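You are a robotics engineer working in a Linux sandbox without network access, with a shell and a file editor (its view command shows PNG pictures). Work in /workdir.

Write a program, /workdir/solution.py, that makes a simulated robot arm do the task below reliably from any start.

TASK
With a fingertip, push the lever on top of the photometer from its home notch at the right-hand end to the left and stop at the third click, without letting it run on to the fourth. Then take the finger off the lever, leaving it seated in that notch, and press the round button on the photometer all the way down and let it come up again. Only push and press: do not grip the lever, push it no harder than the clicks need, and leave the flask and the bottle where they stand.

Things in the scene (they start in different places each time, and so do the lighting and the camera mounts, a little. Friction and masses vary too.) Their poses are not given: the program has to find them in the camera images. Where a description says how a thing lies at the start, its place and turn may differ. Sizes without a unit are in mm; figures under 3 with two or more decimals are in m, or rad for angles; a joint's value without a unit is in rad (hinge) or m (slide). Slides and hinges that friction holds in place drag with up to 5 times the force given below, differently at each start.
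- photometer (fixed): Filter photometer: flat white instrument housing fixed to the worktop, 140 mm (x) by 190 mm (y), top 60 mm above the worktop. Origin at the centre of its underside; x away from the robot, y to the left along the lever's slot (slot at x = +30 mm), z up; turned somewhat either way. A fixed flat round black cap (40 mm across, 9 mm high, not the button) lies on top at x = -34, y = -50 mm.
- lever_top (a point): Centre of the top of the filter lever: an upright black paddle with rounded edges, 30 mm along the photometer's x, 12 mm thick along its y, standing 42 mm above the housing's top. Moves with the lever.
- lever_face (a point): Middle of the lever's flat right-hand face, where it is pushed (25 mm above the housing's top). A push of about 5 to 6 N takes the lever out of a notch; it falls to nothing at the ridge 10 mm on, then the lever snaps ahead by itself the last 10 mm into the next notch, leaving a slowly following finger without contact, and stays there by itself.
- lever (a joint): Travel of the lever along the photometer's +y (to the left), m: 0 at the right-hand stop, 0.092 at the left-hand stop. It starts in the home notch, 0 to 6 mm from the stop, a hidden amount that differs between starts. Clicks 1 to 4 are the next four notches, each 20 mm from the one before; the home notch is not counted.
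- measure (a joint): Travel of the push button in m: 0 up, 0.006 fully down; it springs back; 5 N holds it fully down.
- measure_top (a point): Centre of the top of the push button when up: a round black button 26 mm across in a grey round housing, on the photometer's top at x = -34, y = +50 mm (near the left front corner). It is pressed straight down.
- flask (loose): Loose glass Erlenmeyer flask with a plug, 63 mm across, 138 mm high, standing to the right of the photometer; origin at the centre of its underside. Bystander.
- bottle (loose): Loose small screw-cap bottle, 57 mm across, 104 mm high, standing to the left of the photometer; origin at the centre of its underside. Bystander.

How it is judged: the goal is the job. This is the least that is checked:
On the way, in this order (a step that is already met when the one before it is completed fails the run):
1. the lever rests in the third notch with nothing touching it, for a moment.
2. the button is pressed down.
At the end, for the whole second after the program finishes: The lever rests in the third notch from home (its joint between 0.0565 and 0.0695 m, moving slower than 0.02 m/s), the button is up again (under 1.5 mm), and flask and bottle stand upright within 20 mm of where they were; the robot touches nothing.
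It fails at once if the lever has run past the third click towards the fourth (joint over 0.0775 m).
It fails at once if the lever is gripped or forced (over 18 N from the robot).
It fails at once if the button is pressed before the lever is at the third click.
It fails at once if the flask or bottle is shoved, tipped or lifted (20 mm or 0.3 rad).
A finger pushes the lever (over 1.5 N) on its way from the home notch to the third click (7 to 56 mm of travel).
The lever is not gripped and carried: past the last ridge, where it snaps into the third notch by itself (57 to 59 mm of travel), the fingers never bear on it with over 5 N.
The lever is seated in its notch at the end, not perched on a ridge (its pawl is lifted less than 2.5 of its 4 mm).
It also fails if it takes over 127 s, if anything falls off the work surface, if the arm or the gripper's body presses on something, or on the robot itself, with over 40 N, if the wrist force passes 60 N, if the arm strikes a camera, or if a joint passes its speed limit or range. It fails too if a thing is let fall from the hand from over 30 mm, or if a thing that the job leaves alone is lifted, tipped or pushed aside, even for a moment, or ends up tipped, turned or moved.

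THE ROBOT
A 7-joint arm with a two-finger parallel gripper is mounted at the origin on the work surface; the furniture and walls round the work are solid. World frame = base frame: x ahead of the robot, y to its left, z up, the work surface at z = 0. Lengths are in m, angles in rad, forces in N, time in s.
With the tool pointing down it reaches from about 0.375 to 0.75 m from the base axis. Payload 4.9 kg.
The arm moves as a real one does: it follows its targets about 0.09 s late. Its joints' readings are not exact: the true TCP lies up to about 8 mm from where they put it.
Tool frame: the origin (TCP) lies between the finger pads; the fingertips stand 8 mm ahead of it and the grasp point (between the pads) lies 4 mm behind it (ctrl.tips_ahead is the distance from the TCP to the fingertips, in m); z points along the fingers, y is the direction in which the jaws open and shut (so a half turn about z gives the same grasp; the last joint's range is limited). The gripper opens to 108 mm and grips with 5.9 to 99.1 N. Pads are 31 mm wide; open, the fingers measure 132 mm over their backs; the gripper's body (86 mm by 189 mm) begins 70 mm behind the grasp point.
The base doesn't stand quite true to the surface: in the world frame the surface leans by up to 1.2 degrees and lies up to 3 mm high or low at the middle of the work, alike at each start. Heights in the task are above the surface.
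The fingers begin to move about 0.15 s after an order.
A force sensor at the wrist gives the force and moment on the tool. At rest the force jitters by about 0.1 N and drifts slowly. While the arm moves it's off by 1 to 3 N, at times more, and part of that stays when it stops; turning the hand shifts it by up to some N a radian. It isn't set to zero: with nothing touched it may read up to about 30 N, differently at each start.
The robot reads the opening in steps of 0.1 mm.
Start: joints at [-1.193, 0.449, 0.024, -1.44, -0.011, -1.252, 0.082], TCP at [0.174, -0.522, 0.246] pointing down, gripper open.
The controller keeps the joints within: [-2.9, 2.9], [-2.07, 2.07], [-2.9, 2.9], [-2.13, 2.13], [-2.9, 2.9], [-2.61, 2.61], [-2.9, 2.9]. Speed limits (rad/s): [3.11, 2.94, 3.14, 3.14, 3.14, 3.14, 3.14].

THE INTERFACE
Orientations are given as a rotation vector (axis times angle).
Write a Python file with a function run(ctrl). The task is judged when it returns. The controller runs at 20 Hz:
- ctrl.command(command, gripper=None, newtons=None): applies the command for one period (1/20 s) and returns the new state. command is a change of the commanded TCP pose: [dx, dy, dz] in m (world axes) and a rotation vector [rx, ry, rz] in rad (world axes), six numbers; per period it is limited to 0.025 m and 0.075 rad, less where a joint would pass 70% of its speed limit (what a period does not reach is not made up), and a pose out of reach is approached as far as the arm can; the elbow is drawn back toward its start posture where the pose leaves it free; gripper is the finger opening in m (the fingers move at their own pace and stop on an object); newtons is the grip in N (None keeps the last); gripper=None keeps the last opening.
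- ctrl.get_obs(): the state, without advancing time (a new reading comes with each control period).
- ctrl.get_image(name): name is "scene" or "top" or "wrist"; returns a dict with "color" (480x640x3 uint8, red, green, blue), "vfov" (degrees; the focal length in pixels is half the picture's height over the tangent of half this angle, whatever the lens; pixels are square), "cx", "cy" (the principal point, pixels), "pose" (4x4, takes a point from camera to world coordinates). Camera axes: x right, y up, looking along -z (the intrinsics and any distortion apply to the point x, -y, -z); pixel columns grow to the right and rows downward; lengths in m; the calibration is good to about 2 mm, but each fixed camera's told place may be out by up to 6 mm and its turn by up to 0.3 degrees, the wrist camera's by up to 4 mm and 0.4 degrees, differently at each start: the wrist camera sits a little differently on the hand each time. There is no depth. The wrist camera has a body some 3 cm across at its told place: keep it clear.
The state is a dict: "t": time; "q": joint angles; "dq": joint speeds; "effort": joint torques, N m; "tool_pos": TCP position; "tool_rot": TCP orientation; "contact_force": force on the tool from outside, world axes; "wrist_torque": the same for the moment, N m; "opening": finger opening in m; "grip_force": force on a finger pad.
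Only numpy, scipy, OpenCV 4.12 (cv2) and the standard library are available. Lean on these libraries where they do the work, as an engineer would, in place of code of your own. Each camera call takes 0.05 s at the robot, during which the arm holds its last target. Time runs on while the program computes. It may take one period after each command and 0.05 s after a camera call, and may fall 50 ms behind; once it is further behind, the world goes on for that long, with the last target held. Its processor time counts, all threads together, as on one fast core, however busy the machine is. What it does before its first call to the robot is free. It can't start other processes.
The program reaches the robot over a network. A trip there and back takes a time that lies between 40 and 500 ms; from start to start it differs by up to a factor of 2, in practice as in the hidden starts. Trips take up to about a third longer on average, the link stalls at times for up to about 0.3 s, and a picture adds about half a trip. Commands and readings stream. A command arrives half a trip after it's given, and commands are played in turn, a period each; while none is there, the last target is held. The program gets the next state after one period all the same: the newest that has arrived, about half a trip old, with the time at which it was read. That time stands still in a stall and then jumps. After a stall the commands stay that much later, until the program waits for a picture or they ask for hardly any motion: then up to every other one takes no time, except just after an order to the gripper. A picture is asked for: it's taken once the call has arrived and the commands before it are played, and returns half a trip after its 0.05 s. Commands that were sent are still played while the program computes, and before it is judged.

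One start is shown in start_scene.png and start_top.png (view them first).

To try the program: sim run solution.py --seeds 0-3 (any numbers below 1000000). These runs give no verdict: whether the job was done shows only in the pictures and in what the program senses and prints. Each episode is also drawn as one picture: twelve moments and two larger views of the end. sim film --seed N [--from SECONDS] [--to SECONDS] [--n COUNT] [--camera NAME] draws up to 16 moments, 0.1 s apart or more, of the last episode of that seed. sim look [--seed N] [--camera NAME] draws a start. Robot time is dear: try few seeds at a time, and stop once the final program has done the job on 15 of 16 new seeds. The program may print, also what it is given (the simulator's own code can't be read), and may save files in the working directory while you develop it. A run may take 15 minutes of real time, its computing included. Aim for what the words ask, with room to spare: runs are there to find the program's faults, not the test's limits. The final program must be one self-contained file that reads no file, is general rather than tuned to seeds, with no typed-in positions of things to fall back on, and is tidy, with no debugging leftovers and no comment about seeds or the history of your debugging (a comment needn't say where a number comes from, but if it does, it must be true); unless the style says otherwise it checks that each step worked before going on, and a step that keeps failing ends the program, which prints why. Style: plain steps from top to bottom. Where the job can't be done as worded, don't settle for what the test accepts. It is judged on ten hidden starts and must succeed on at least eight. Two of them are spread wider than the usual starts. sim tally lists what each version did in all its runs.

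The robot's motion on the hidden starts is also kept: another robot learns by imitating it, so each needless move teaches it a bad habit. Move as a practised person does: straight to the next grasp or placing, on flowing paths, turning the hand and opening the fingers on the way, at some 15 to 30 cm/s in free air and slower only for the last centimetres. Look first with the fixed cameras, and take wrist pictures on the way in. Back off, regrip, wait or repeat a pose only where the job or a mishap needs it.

View /workdir/start_scene.png

View /workdir/start_top.png

```bash
cd /workdir; ls -la; sim --help; sim run --help; sim look --help; nproc; python3 -c "import cv2,scipy;print(cv2.__version__)"
```

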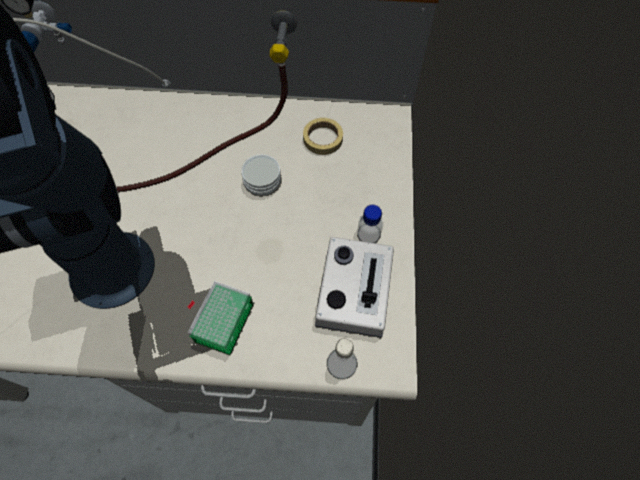

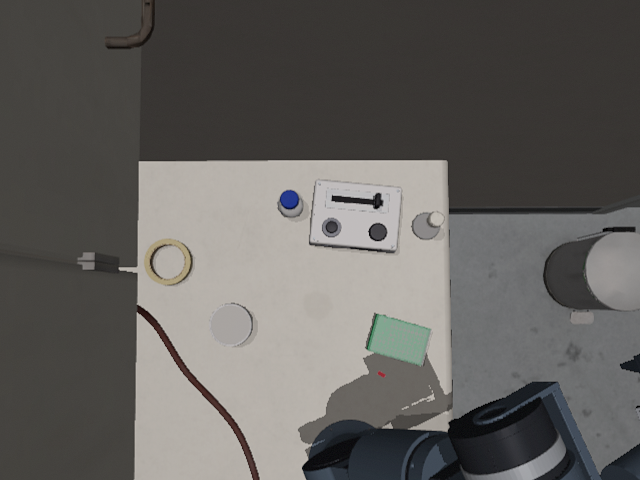

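```text
total 844
drwxr-xr-x  3 agent agent   4096 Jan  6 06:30 .
drwxr-xr-x 23 root  root    4096 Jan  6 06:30 ..
drwxr-xr-x  2 agent agent   4096 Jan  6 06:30 pics
-rw-r--r--  1 agent agent 527633 Jan  1  1970 start_scene.png
-rw-r--r--  1 agent agent 320879 Jan  1  1970 start_top.png
usage: sim [-h] {run,look,film,tally} ...

positional arguments:
  {run,look,film,tally}

options:
  -h, --help            show this help message and exit
usage: sim run [-h] [--seeds SEEDS] [--film] program

positional arguments:
  program

options:
  -h, --help     show this help message and exit
  --seeds SEEDS
  --film
usage: sim look [-h] [--seed SEED] [--camera CAMERA]

options:
  -h, --help       show this help message and exit
  --seed SEED
  --camera CAMERA
4
4.12.0
```

```bash
cd /workdir; mkdir -p d; cat > cap.py <<'E'
import numpy as np, cv2, pickle, time
def run(ctrl):
    s=ctrl.get_obs(); print(s, ctrl.tips_ahead, [a for a in dir(ctrl) if a[0]!='_'])
    D={n:ctrl.get_image(n) for n in ("top","scene","wrist")}
    D['s']=s
    for n in ("top","scene","wrist"):
        print(n,{k:np.round(v,4) for k,v in D[n].items() if k!='color'})
    print(ctrl.get_obs()['t'])
    pickle.dump(D,open('d/cap_%d.pkl'%(time.time()*1000),'wb'))
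E
sim run cap.py --seeds 0-1; ls d pics
```

```bash
cd /workdir; for i in 2 3 4 5 6 7; do sim look --seed $i --camera top; done; ls pics
```

```text
seed 0: ran (3.53 s)
  peaks (forces smoothed over 0.04 s; joint_speed as a share of its limit): {'wrist_N': 0.04, 'joint_speed': 0.0}
  printed:
    {'t': 0.0, 'q': array([-1.1928209 ,  0.44992736,  0.02436984, -1.44056351, -0.01105492,
           -1.25236336,  0.0816263 ]), 'dq': array([-1.27563188e-03, -5.17295356e-04, -1.02103198e-03, -2.57542168e-05,
            1.00287920e-03,  1.71861682e-03,  3.66505644e-06]), 'effort': array([ 2.91724784e-01, -4.02574351e+01, -1.86818645e+00,  1.47848832e+01,
           -8.20860952e-01, -7.66824330e-03,  6.70218271e-02]), 'tool_pos': array([ 0.17390394, -0.52154024,  0.24598156]), 'tool_rot': array([-2.54806452e+00,  1.83650810e+00,  1.43198889e-03]), 'contact_force': array([  6.5483931 ,  12.78421525, -21.4262034 ]), 'wrist_torque': array([ 0.42204852, -0.01535587,  0.11818697]), 'grip_force': 0.0, 'opening': 0.10758300000000001} 0.008 ['MotionError', 'command', 'get_image', 'get_obs', 'tips_ahead']
    top {'vfov': np.float64(41.9719), 'cx': np.float64(322.2877), 'cy': np.float64(253.0088), 'pose': array([[ 0.0027,  0.997 , -0.0776,  0.365 ],
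           [-1.    ,  0.0034,  0.0087,  0.1064],
           [ 0.009 ,  0.0775,  0.9969,  1.3994],
           [ 0.    ,  0.    ,  0.    ,  1.    ]])}
    scene {'vfov': np.float64(52.3884), 'cx': np.float64(325.5096), 'cy': np.float64(235.6877), 'pose': array([[ 0.9936, -0.0852,  0.0741,  0.5127],
           [ 0.1106,  0.8661, -0.4875, -0.4283],
           [-0.0226,  0.4926,  0.87  ,  0.9739],
           [ 0.    ,  0.    ,  0.    ,  1.    ]])}
    wrist {'vfov': np.float64(59.4011), 'cx': np.float64(313.2592), 'cy': np.float64(242.5464), 'pose': array([[-0.9492,  0.3064,  0.0711,  0.2133],
           [-0.3146, -0.9246, -0.2146, -0.5819],
           [-0.    , -0.2261,  0.9741,  0.4268],
           [ 0.    ,  0.    ,  0.    ,  1.    ]])}
    2.0083
seed 1: ran (3.58 s)
  peaks (forces smoothed over 0.04 s; joint_speed as a share of its limit): {'wrist_N': 0.04, 'joint_speed': 0.0}
  printed:
    {'t': 0.0, 'q': array([-1.19280407,  0.44994278,  0.02434637, -1.44058026, -0.01105016,
           -1.25231885,  0.08159304]), 'dq': array([-1.09383958e-03, -5.56080033e-05,  1.35080166e-03,  1.04972012e-03,
            1.15893093e-03,  7.74972852e-04,  3.59829309e-04]), 'effort': array([ 3.01480158e-01, -4.01848459e+01, -1.83329015e+00,  1.48712926e+01,
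           -7.56199375e-01,  2.02111118e-02,  6.58852748e-02]), 'tool_pos': array([ 0.17390484, -0.52154522,  0.24596821]), 'tool_rot': array([-2.54809859e+00,  1.83647916e+00,  1.41997458e-03]), 'contact_force': array([  1.95854006, -12.04624892,  -5.52122344]), 'wrist_torque': array([ 0.0329944 , -0.01314021,  0.02638854]), 'grip_force': 0.0, 'opening': 0.10758300000000001} 0.008 ['MotionError', 'command', 'get_image', 'get_obs', 'tips_ahead']
    top {'vfov': np.float64(41.9719), 'cx': np.float64(322.2877), 'cy': np.float64(253.0088), 'pose': array([[-0.0192,  0.9984, -0.053 ,  0.3647],
           [-0.9997, -0.0185,  0.0138,  0.0956],
           [ 0.0128,  0.0533,  0.9985,  1.395 ],
           [ 0.    ,  0.    ,  0.    ,  1.    ]])}
    scene {'vfov': np.float64(52.3884), 'cx': np.float64(325.5096), 'cy': np.float64(235.6877), 'pose': array([[ 0.9962, -0.0733,  0.048 ,  0.5289],
           [ 0.0874,  0.8682, -0.4884, -0.4099],
           [-0.0059,  0.4907,  0.8713,  0.9763],
           [ 0.    ,  0.    ,  0.    ,  1.    ]])}
    wrist {'vfov': np.float64(59.4011), 'cx': np.float64(313.2592), 'cy': np.float64(242.5464), 'pose': array([[-0.9492,  0.3064,  0.0711,  0.2133],
           [-0.3146, -0.9246, -0.2146, -0.5819],
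           [-0.    , -0.2261,  0.9741,  0.4268],
           [ 0.    ,  0.    ,  0.    ,  1.    ]])}
    2.0417
2 run
d:
cap_1799217040933.pkl
cap_1799217041005.pkl

pics:
```

```text
picture: /workdir/pics/look_1.png
picture: /workdir/pics/look_2.png
picture: /workdir/pics/look_3.png
picture: /workdir/pics/look_4.png
picture: /workdir/pics/look_5.png
picture: /workdir/pics/look_6.png
look_1.png
look_2.png
look_3.png
look_4.png
look_5.png
look_6.png
```

```bash
cd /workdir; python3 -c "
import cv2,numpy as np,pickle,glob
I=[cv2.imread(f'pics/look_{i}.png') for i in range(1,7)]
print(I[0].shape)
cv2.imwrite('m.png',np.vstack([np.hstack(I[:3]),np.hstack(I[3:])]))
R=[]
for f in sorted(glob.glob('d/cap*')):
    D=pickle.load(open(f,'rb'));R.append(np.hstack([D[n]['color'][...,::-1] for n in ('top','scene','wrist')]))
cv2.imwrite('m2.png',np.vstack(R))
"
```

View /workdir/m.png

View /workdir/m2.png

```text
(480, 640, 3)
```

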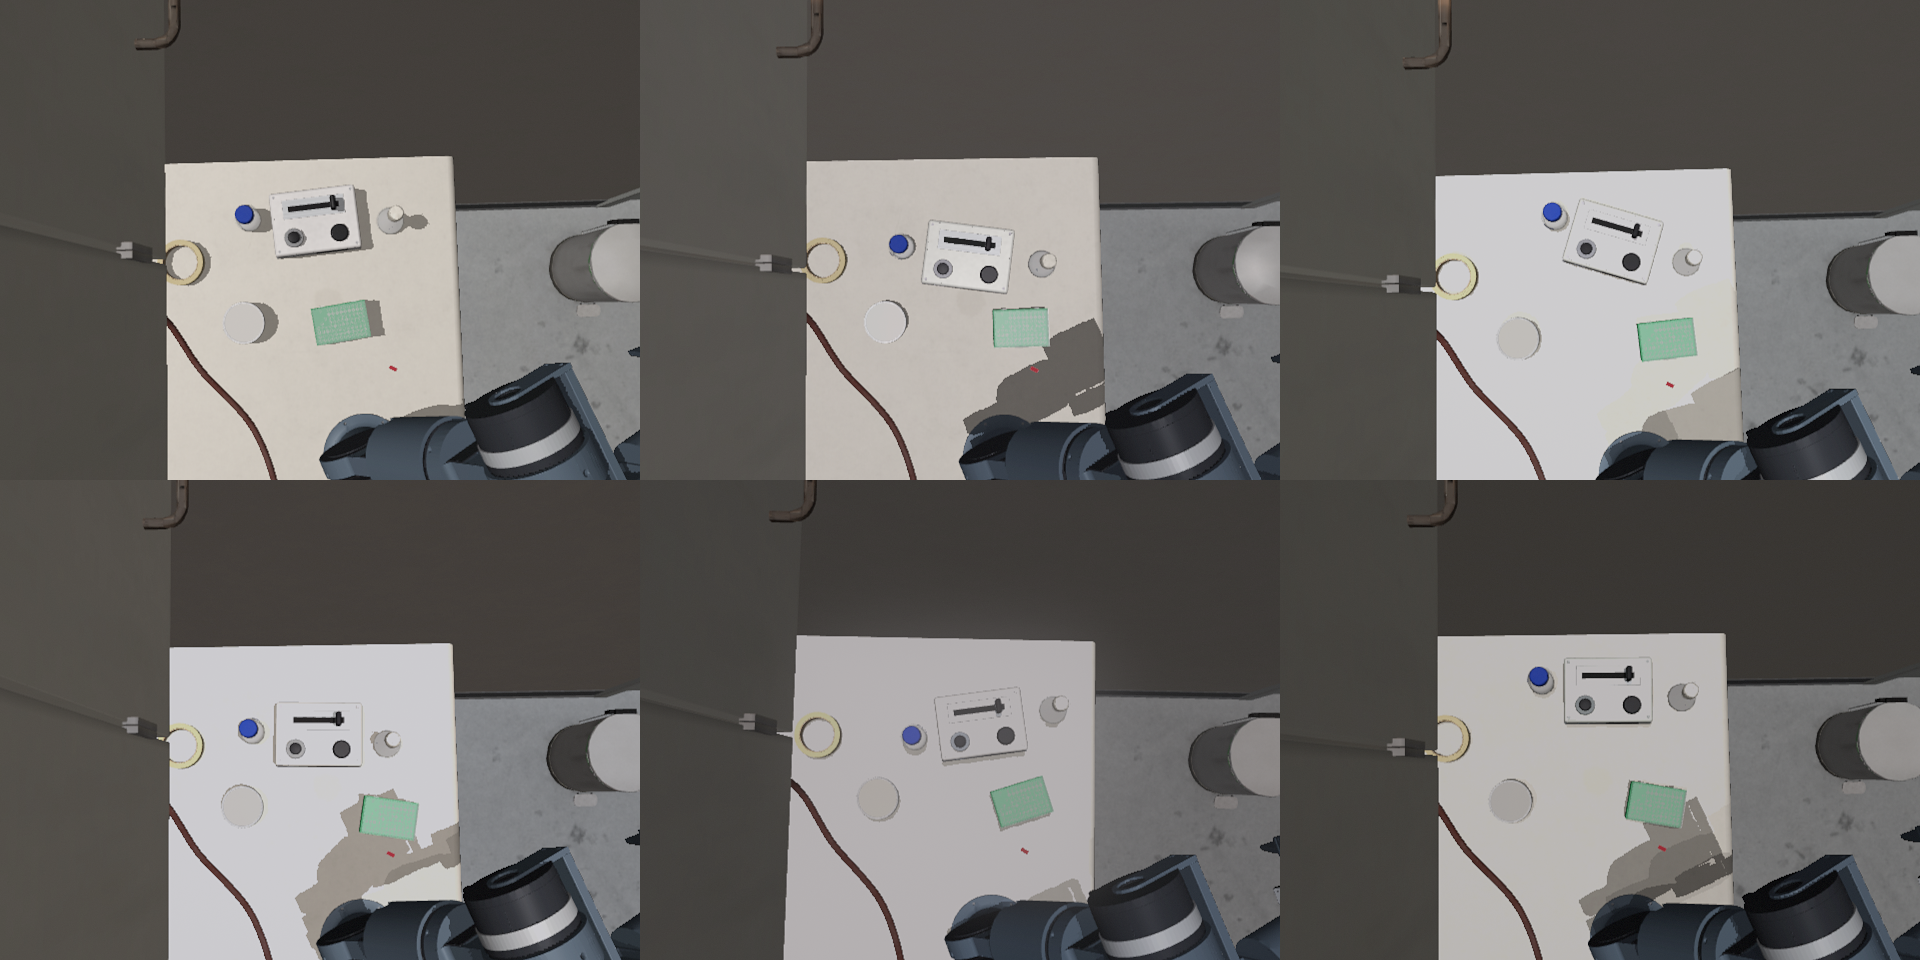

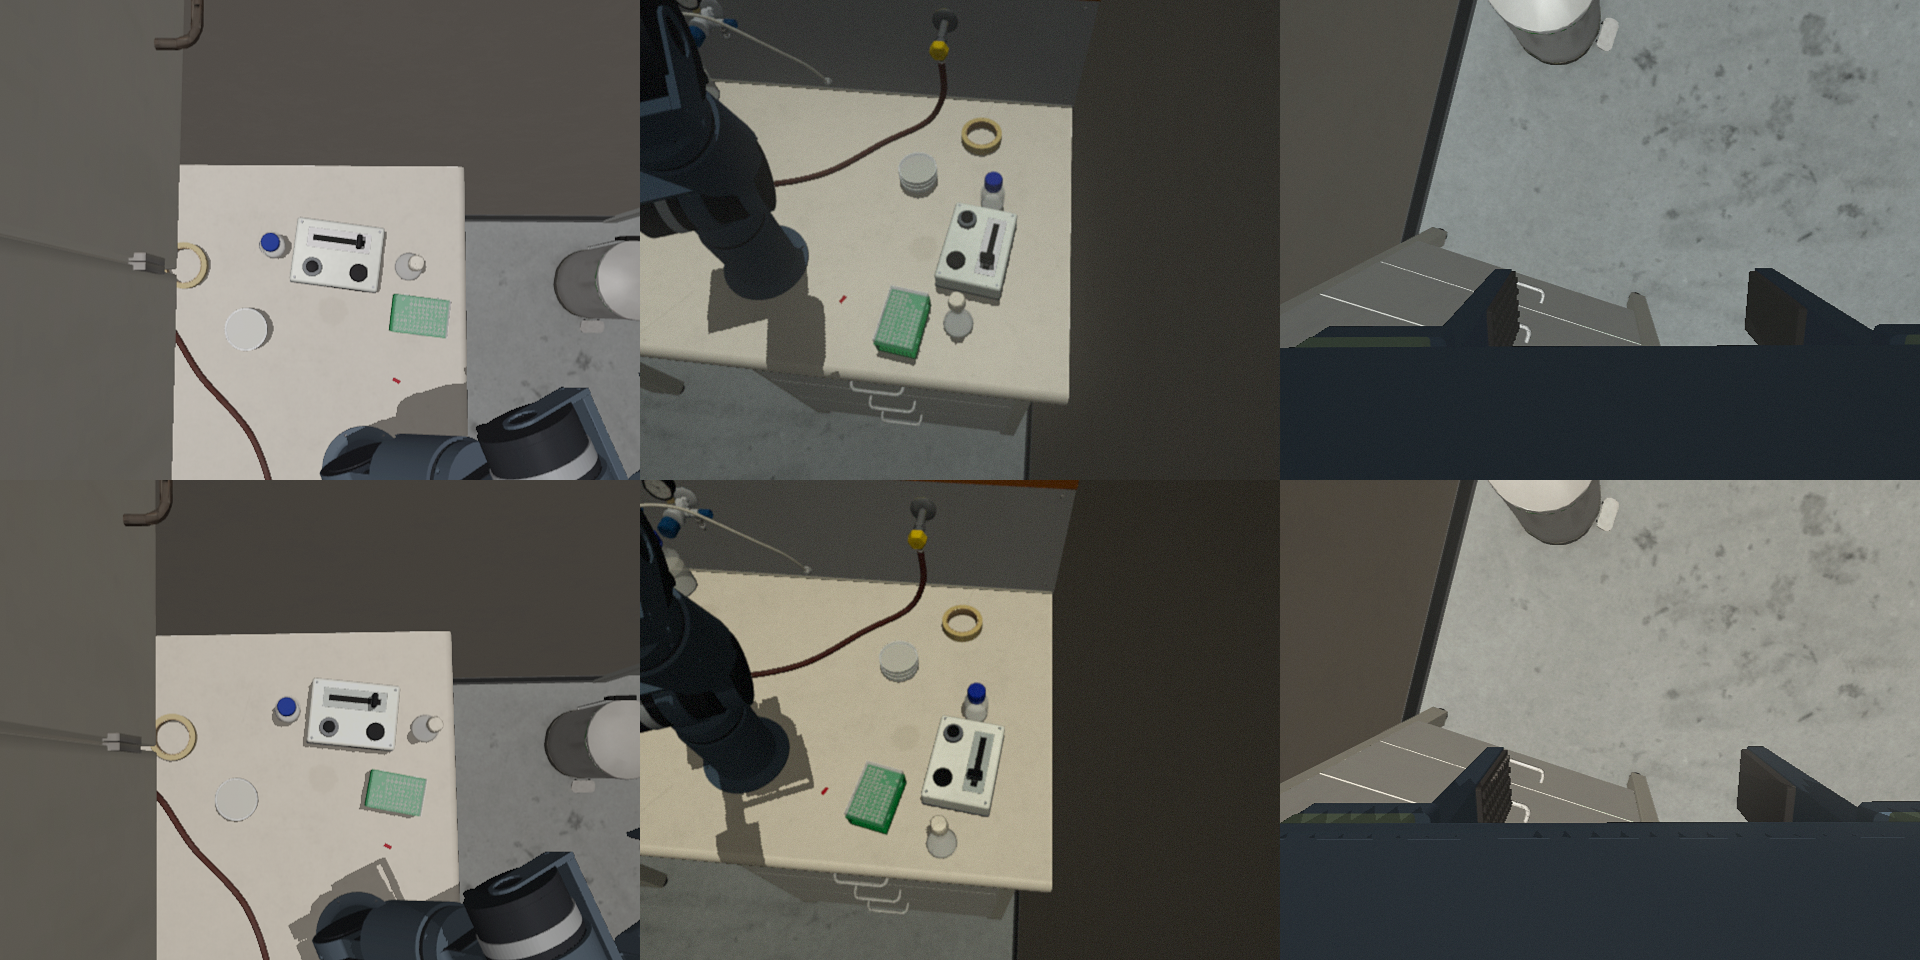

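```bash
cd /workdir; cat > lib.py <<'E'
import numpy as np, cv2
from scipy.spatial.transform import Rotation as Rot
def project(im,P):
    T=im['pose'];c=(np.asarray(P)-T[:3,3])@T[:3,:3];f=240/np.tan(np.radians(im['vfov'])/2)
    return np.stack([im['cx']+f*c[...,0]/-c[...,2],im['cy']-f*c[...,1]/-c[...,2]],-1)
def back(im,uv,z):
    T=im['pose'];f=240/np.tan(np.radians(im['vfov'])/2)
    d=T[:3,:3]@[(uv[0]-im['cx'])/f,-(uv[1]-im['cy'])/f,-1];return T[:3,3]+d*(z-T[2,3])/d[2]
def coarse(im):
    s=.002
    X,Y=np.meshgrid(np.arange(.2,.85,s),np.arange(-.5,.5,s),indexing='ij')
    uv=project(im,np.stack([X,Y,X*0+.066],-1)).astype(np.float32)
    g=cv2.remap(cv2.cvtColor(im['color'],cv2.COLOR_RGB2GRAY),uv[...,0],uv[...,1],cv2.INTER_LINEAR).astype(np.float32)
    a=np.arange(-45,46)*s;U,V=np.meshgrid(a[12:-12],a,indexing='ij');best=(-1,)
    for yaw in np.arange(-.8,.8,.04):
        x=U*np.cos(yaw)+V*np.sin(yaw);y=-U*np.sin(yaw)+V*np.cos(yaw)
        dark=(np.hypot(x+.034,y+.05)<.02)|(np.hypot(x+.034,y-.05)<.015)|((abs(x-.03)<.006)&(abs(y)<.055))
        m=((abs(x)<.066)&(abs(y)<.09)).astype(np.float32)
        r=np.nan_to_num(cv2.matchTemplate(g,1-dark.astype(np.float32),cv2.TM_CCOEFF_NORMED,mask=m),posinf=0,neginf=0)
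        _,v,_,(j,i)=cv2.minMaxLoc(r)
        if v>best[0]:best=(v,X[i+33,0],Y[0,j+45],yaw)
    return best
E
python3 -c "
from lib import *
import pickle,glob,time
for f in sorted(glob.glob('d/cap*')):
    D=pickle.load(open(f,'rb'));t=time.time();print(coarse(D['top']),time.time()-t)
    print(back(D['top'],(320,165),0),back(D['top'],(320,152),0),back(D['scene'],(430,250),0),back(D['scene'],(412,250),0))
    R=Rot.from_rotvec(D['s']['tool_rot']).as_matrix();T=D['wrist']['pose'];print(R.T@(T[:3,3]-D['s']['tool_pos']),R.T@T[:3,:3])
"
```

```text
(0.8860577344894409, np.float64(0.46800000000000025), np.float64(0.0640000000000005), np.float64(-0.11999999999999944)) 3.3611936569213867
[0.67404702 0.0998592  0.        ] [0.70399906 0.09994879 0.        ] [0.66730381 0.10371748 0.        ] [0.627265   0.09974327 0.        ]
[ 0.06948429 -0.01828131 -0.18089545] [[-1.75394537e-03  9.74352678e-01  2.25019516e-01]
 [ 9.99998462e-01  1.70701146e-03  4.03127186e-04]
 [ 8.67716049e-06  2.25019877e-01 -9.74354173e-01]]
(0.8700607419013977, np.float64(0.47600000000000026), np.float64(0.010000000000000453), np.float64(-0.11999999999999944)) 3.4058477878570557
[0.63709279 0.07763091 0.        ] [0.66662989 0.07706835 0.        ] [0.71321916 0.12037062 0.        ] [0.67279739 0.11694826 0.        ]
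[ 0.06948204 -0.01828042 -0.18091189] [[-1.78142696e-03  9.74349839e-01  2.25031592e-01]
 [ 9.99998413e-01  1.73288244e-03  4.13232663e-04]
 [ 1.26798830e-05  2.25031972e-01 -9.74351380e-01]]
```

```bash
cd /workdir; cat > cap2.py <<'E'
exec(open('/workdir/lib.py').read())
import pickle,time
def run(ctrl):
    s=ctrl.get_obs(); cur=[s['tool_pos'].copy(),Rot.from_rotvec(s['tool_rot'])]
    D={'top':ctrl.get_image('top')}
    v,x,y,yaw=coarse(D['top']);print(v,x,y,yaw)
    Z=Rot.from_euler('z',yaw);O=np.array([x,y,0])
    def go(p,R,T):
        n=int(T*20);p0,R0=cur;dp=O+Z.apply(p)-p0;dr=(R*R0.inv()).as_rotvec()
        u=np.linspace(0,1,n+1);w=np.diff(u*u*(3-2*u))
        for k in w:ctrl.command(np.r_[dp*k,dr*k],gripper=0.0)
        cur[:]=[p0+dp,R]
        for k in range(4):ctrl.command(np.zeros(6))
    def snap(n,cams):
        for c in cams:D[n+c]=ctrl.get_image(c)
        s=ctrl.get_obs();D[n+'s']=s;print(n,s['t'],s['tool_pos']-cur[0],s['q'].round(2),s['contact_force'],s['opening'])
    R=Z*Rot.from_euler('y',-10,degrees=True)*Rot.from_euler('x',np.pi)
    go([-.07,-.06,.19],R,3);snap('a',['wrist','scene'])
    go([-.06,.0,.125],R,1.5);snap('b',['wrist'])
    go([.03,-.085,.125],R,1.5);snap('c',['wrist','scene','top'])
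    go([-.034,.05,.11],R,2);snap('d',['wrist','scene'])
    D['pose']=(x,y,yaw)
    pickle.dump(D,open('d/h_%d.pkl'%(time.time()*1000),'wb'))
E
sim run cap2.py --seeds 7; ls pics; python3 -c "
import cv2,numpy as np,pickle,glob
D=pickle.load(open(sorted(glob.glob('d/h_*'))[-1],'rb'))
I=[D[n]['color'][...,::-1] for n in 'awrist bwrist cwrist dwrist cscene dscene'.split()]
cv2.imwrite('m.png',np.vstack([np.hstack(I[:3]),np.hstack(I[3:])]))"
```

View /workdir/m.png

```text
seed 7: ran (17.62 s, 2.07 s of it while the program computed)
  peaks (forces smoothed over 0.04 s; joint_speed as a share of its limit): {'wrist_N': 0.59, 'joint_speed': 0.18}
  printed:
    0.8794019222259521 0.5400000000000003 0.046000000000000485 6.661338147750939e-16
    a 6.8 [ 0.00010839 -0.00023027  0.00050028] [-0.12  0.2   0.21 -1.99 -0.08 -0.78  0.14] [  2.95845686 -11.65898453   1.44354066] 0.00042300000000000004
    b 9.1 [ 4.96524802e-05 -4.22712568e-04  6.01637031e-04] [ 0.16  0.35  0.05 -2.02 -0.1  -0.61  0.28] [  3.09437799 -11.71314911   1.11122843] 0.00042300000000000004
    c 12.6167 [ 6.79826070e-05 -8.63865075e-05  4.94093834e-04] [-0.02  0.5   0.04 -1.75 -0.03 -0.72  0.02] [  3.15270964 -11.81883181   1.27663158] 0.00042300000000000004
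    d 16.0583 [ 9.88075748e-05 -2.70015190e-04  5.07249639e-04] [ 0.36  0.46 -0.08 -1.91 -0.03 -0.61  0.31] [  2.98084885 -11.81160785   1.3894185 ] 0.00042300000000000004
seed 7 drawn, picture: /workdir/pics/film_3_7.png
1 run
film_3_7.png
look_1.png
look_2.png
look_3.png
look_4.png
look_5.png
look_6.png
```

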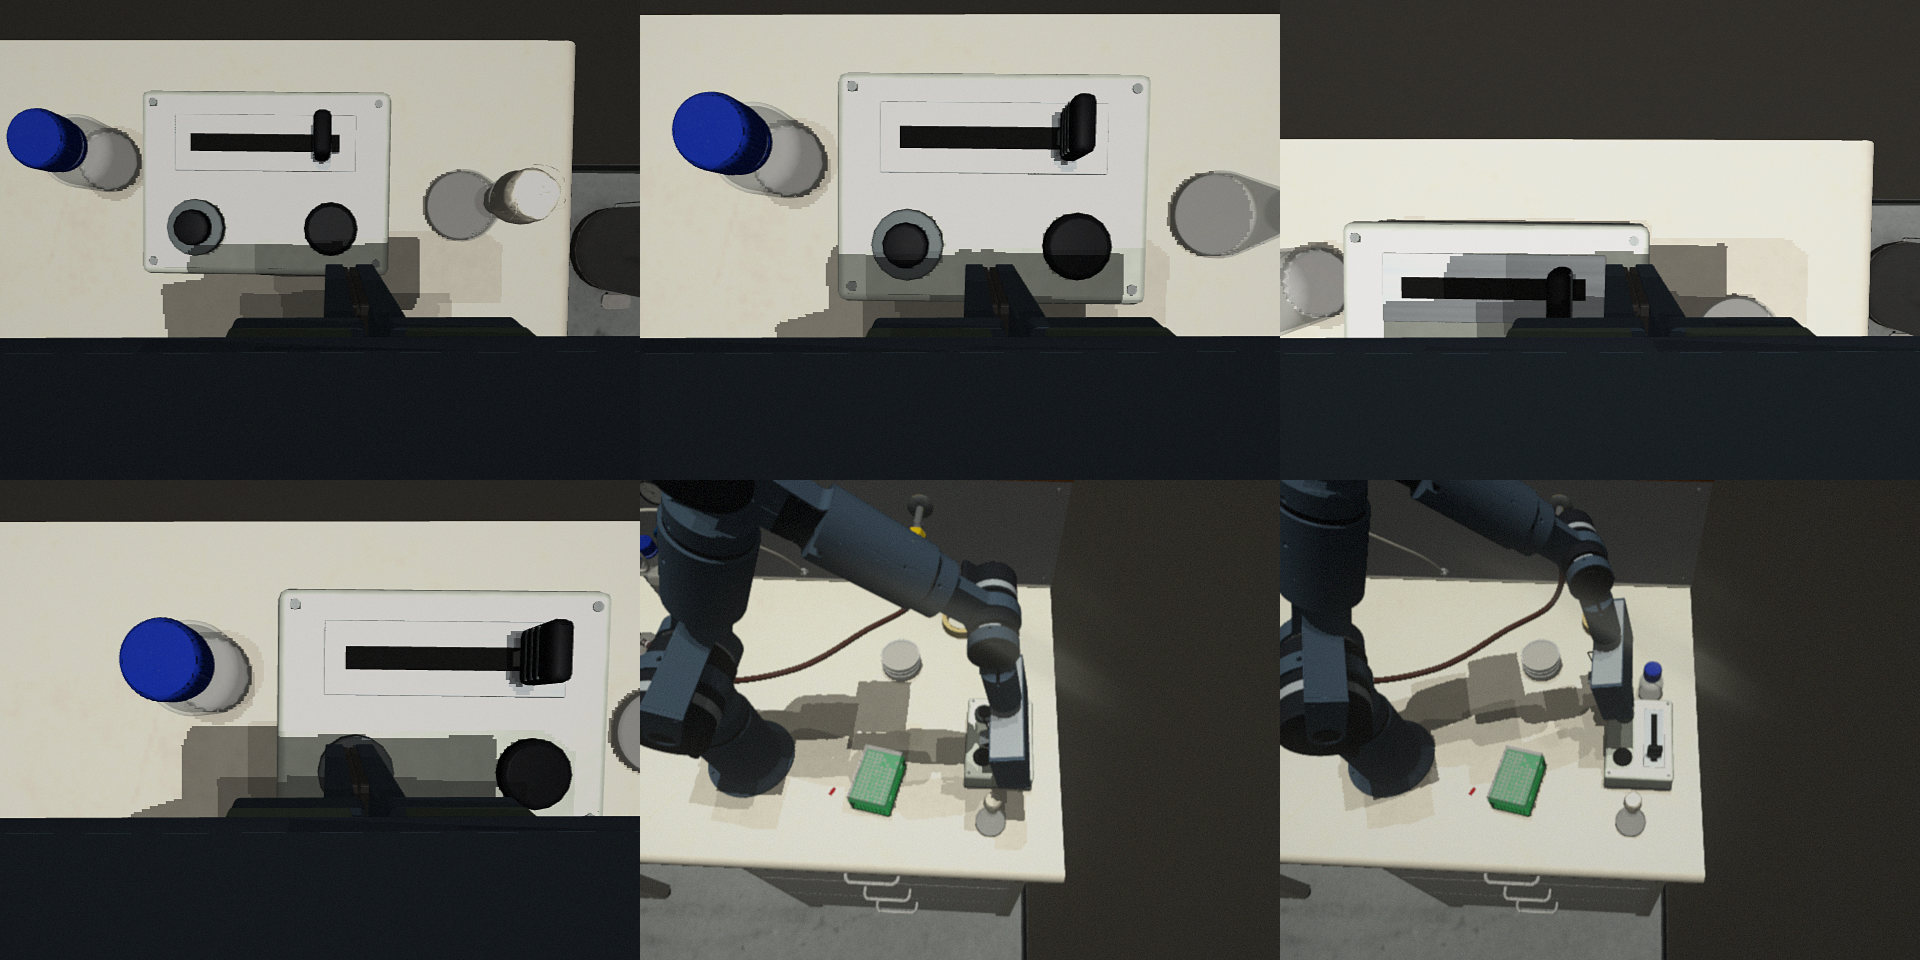

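```bash
cd /workdir; sim film --seed 7 --from 15 --to 17 --n 2; sim film --help; python3 -c "
import cv2,numpy as np,pickle,glob
D=pickle.load(open(sorted(glob.glob('d/h_*'))[-1],'rb'))
f=lambda n,x,y,w,h:cv2.resize((255*(D[n]['color'][y:y+h,x:x+w,::-1]/255.)**.55).astype('u1'),(900,600),interpolation=cv2.INTER_CUBIC)
cv2.imwrite('m.png',np.vstack([np.hstack([f('awrist',130,80,300,200),f('bwrist',220,190,240,160)]),np.hstack([f('dwrist',440,110,180,120),f('cscene',290,190,180,120)])]))"
```

View /workdir/m.png

View /workdir/pics/film_3_7.png

```text
picture: /workdir/pics/part_0_7.png
usage: sim film [-h] [--seed SEED] [--from START] [--to STOP] [--n N]
                [--camera CAMERA]

options:
  -h, --help       show this help message and exit
  --seed SEED
  --from START
  --to STOP
  --n N
  --camera CAMERA
```

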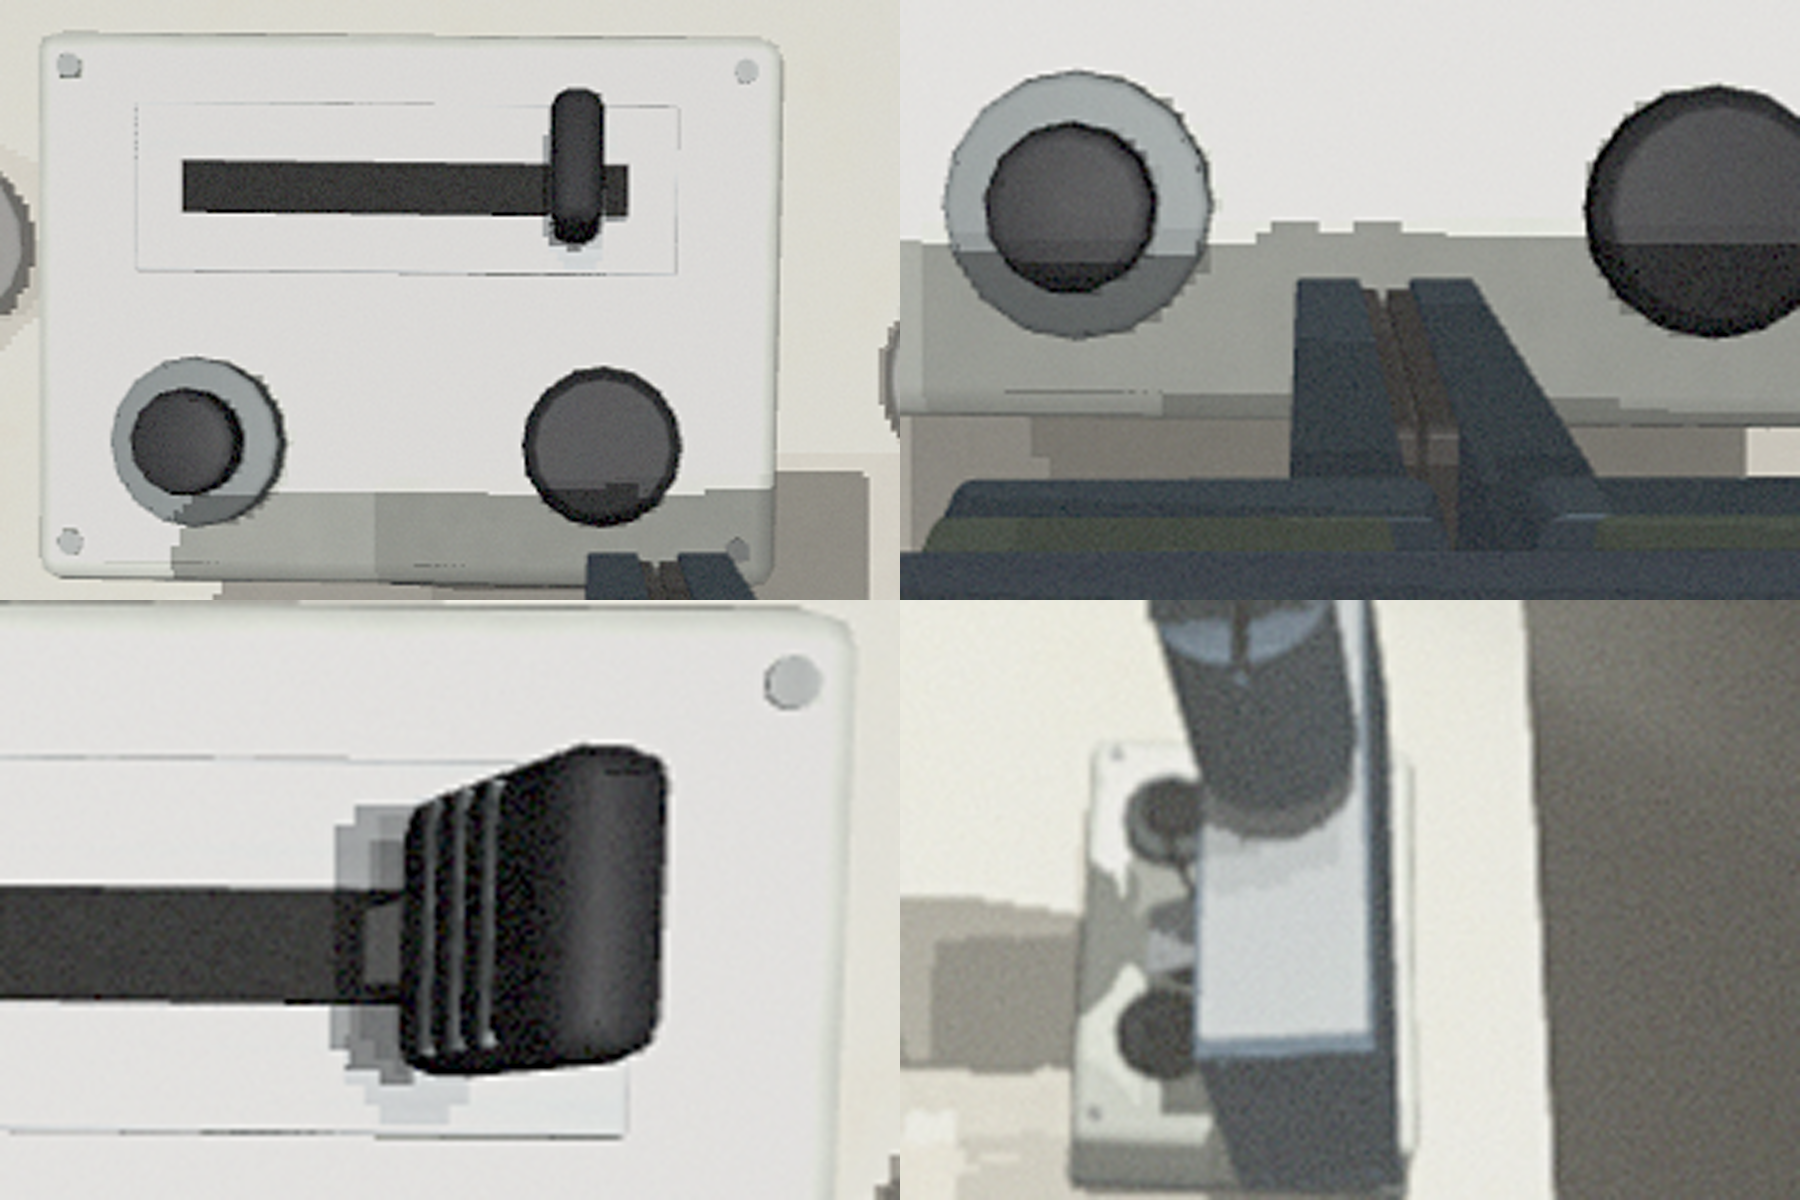

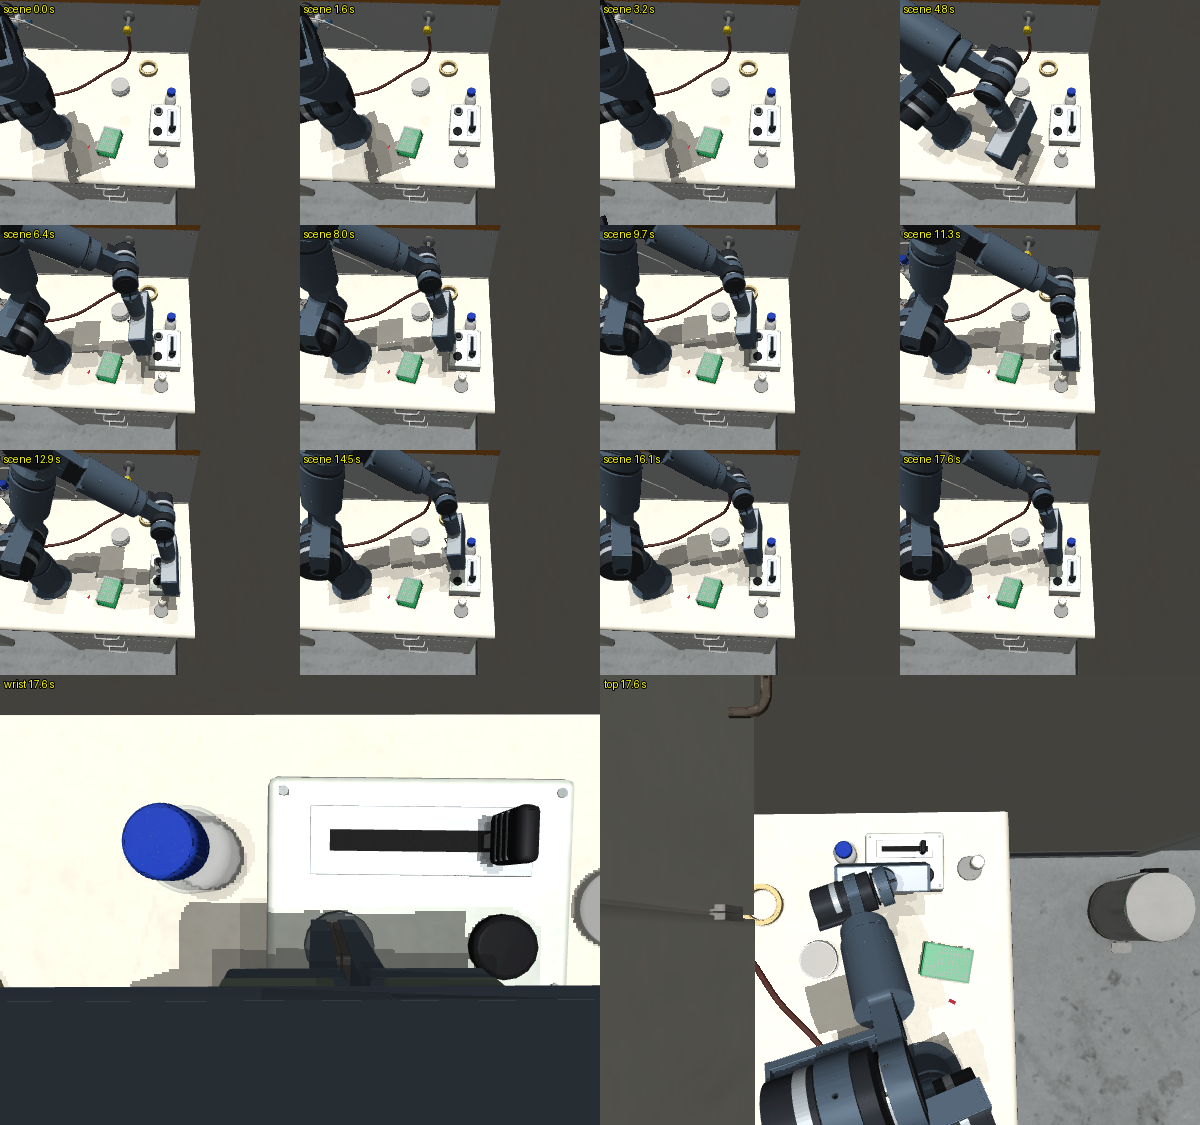

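```bash
cd /workdir; cat > meas.py <<'E'
from lib import *
import pickle,glob
from scipy.ndimage import map_coordinates
from scipy.optimize import least_squares
D=pickle.load(open(sorted(glob.glob('d/h_*'))[-1],'rb'))
# ring/button/cap outlines in a,b
def circ(n,c,r,w=4):
    g=np.log(cv2.cvtColor(D[n]['color'],cv2.COLOR_RGB2GRAY)+8.)
    for it in range(3):
        a=np.linspace(0,2*np.pi,72,endpoint=False);N=np.c_[np.cos(a),np.sin(a)];o=np.arange(-w,w,.25)
        P=c+N[:,None]*(r+o)[None,:,None];v=map_coordinates(np.exp(g),[P[...,1],P[...,0]],order=1)
        d=v[:,4:]-v[:,:-4];E=c+N*(r+o[2:-2][d.argmax(1)])[:,None]
        p=least_squares(lambda p:np.hypot(*(E-p[:2]).T)-p[2],[*c,r],loss='cauchy',f_scale=.5).x;c,r=p[:2],p[2]
    return c,r
def tri(obs):
    f=lambda P:np.concatenate([project(D[n],P)-uv for n,uv in obs]);r=least_squares(f,[.5,0,.06]);return r.x.round(4),r.fun.round(1)
for name,A,B in [('button',(192,227,18),(265.5,245,23)),('ring',(196,227,28),(268,245,35.5)),('cap',(331,229,26),(437,246,34))]:
    a=circ('awrist',np.array(A[:2]),A[2]);b=circ('bwrist',np.array(B[:2]),B[2])
    P,e=tri([('awrist',a[0]),('bwrist',b[0])]);T=D['awrist']['pose']
    print(name,a,b,P,e,a[1]*-((P-T[:3,3])@T[:3,2])/420.8)
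for A in [[(190.8,133),(259.7,125.7),(345.8,166.3)],[(190.5,150),(259.3,147),(345.3,189.3)]]:
    obs=[]
    for n,uv in zip(['awrist','bwrist','dwrist'],A):
        c=cv2.cornerSubPix(cv2.cvtColor(D[n]['color'],cv2.COLOR_RGB2GRAY),np.float32([[uv]]),(4,4),(-1,-1),(3,30,.01))[0,0];obs.append((n,c))
    print('slot',tri(obs))
z=tri(obs)[0][2]
for uv in [(339,135),(339,153),(144,93),(391,95),(143,272),(387,274)]:print(back(D['awrist'],uv,z).round(4))
print(back(D['awrist'],(322.5,130),z+.04))
E
python3 meas.py
```

```text
button (array([192.1620911 , 226.94544211]), np.float64(18.669669334695204)) (array([265.35433822, 244.80696062]), np.float64(23.04379454911078)) [0.5029 0.0914 0.0751] [ 0.1 -0.4 -0.1  0.3] 0.013556555427395048
ring (array([195.78597959, 226.71799885]), np.float64(28.86690528375765)) (array([267.14707677, 244.17879412]), np.float64(35.887011059040496)) [0.5028 0.0913 0.0659] [ 0.1 -0.2 -0.   0.2] 0.021591694688012822
cap (array([330.20435764, 228.52235196]), np.float64(26.639544352496923)) (array([436.56828817, 245.89256951]), np.float64(34.11590285909884)) [ 0.5015 -0.0092  0.0666] [ 0.1 -0.6 -0.1  0.4] 0.019887827480285697
slot (array([0.5737, 0.0956, 0.0614]), array([-0. , -0.9,  0.4, -0.1, -0.3,  0.7]))
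slot (array([0.5607, 0.0957, 0.0615]), array([ 0.1, -1. ,  0.3, -0.1, -0.4,  0.8]))
[ 0.5711 -0.016   0.0615]
[ 0.5577 -0.016   0.0615]
[0.6024 0.1296 0.0615]
[ 0.6006 -0.0548  0.0615]
[0.4681 0.1334 0.0615]
[ 0.4662 -0.0527  0.0615]
[ 0.56630635 -0.00270441  0.1015    ]
```

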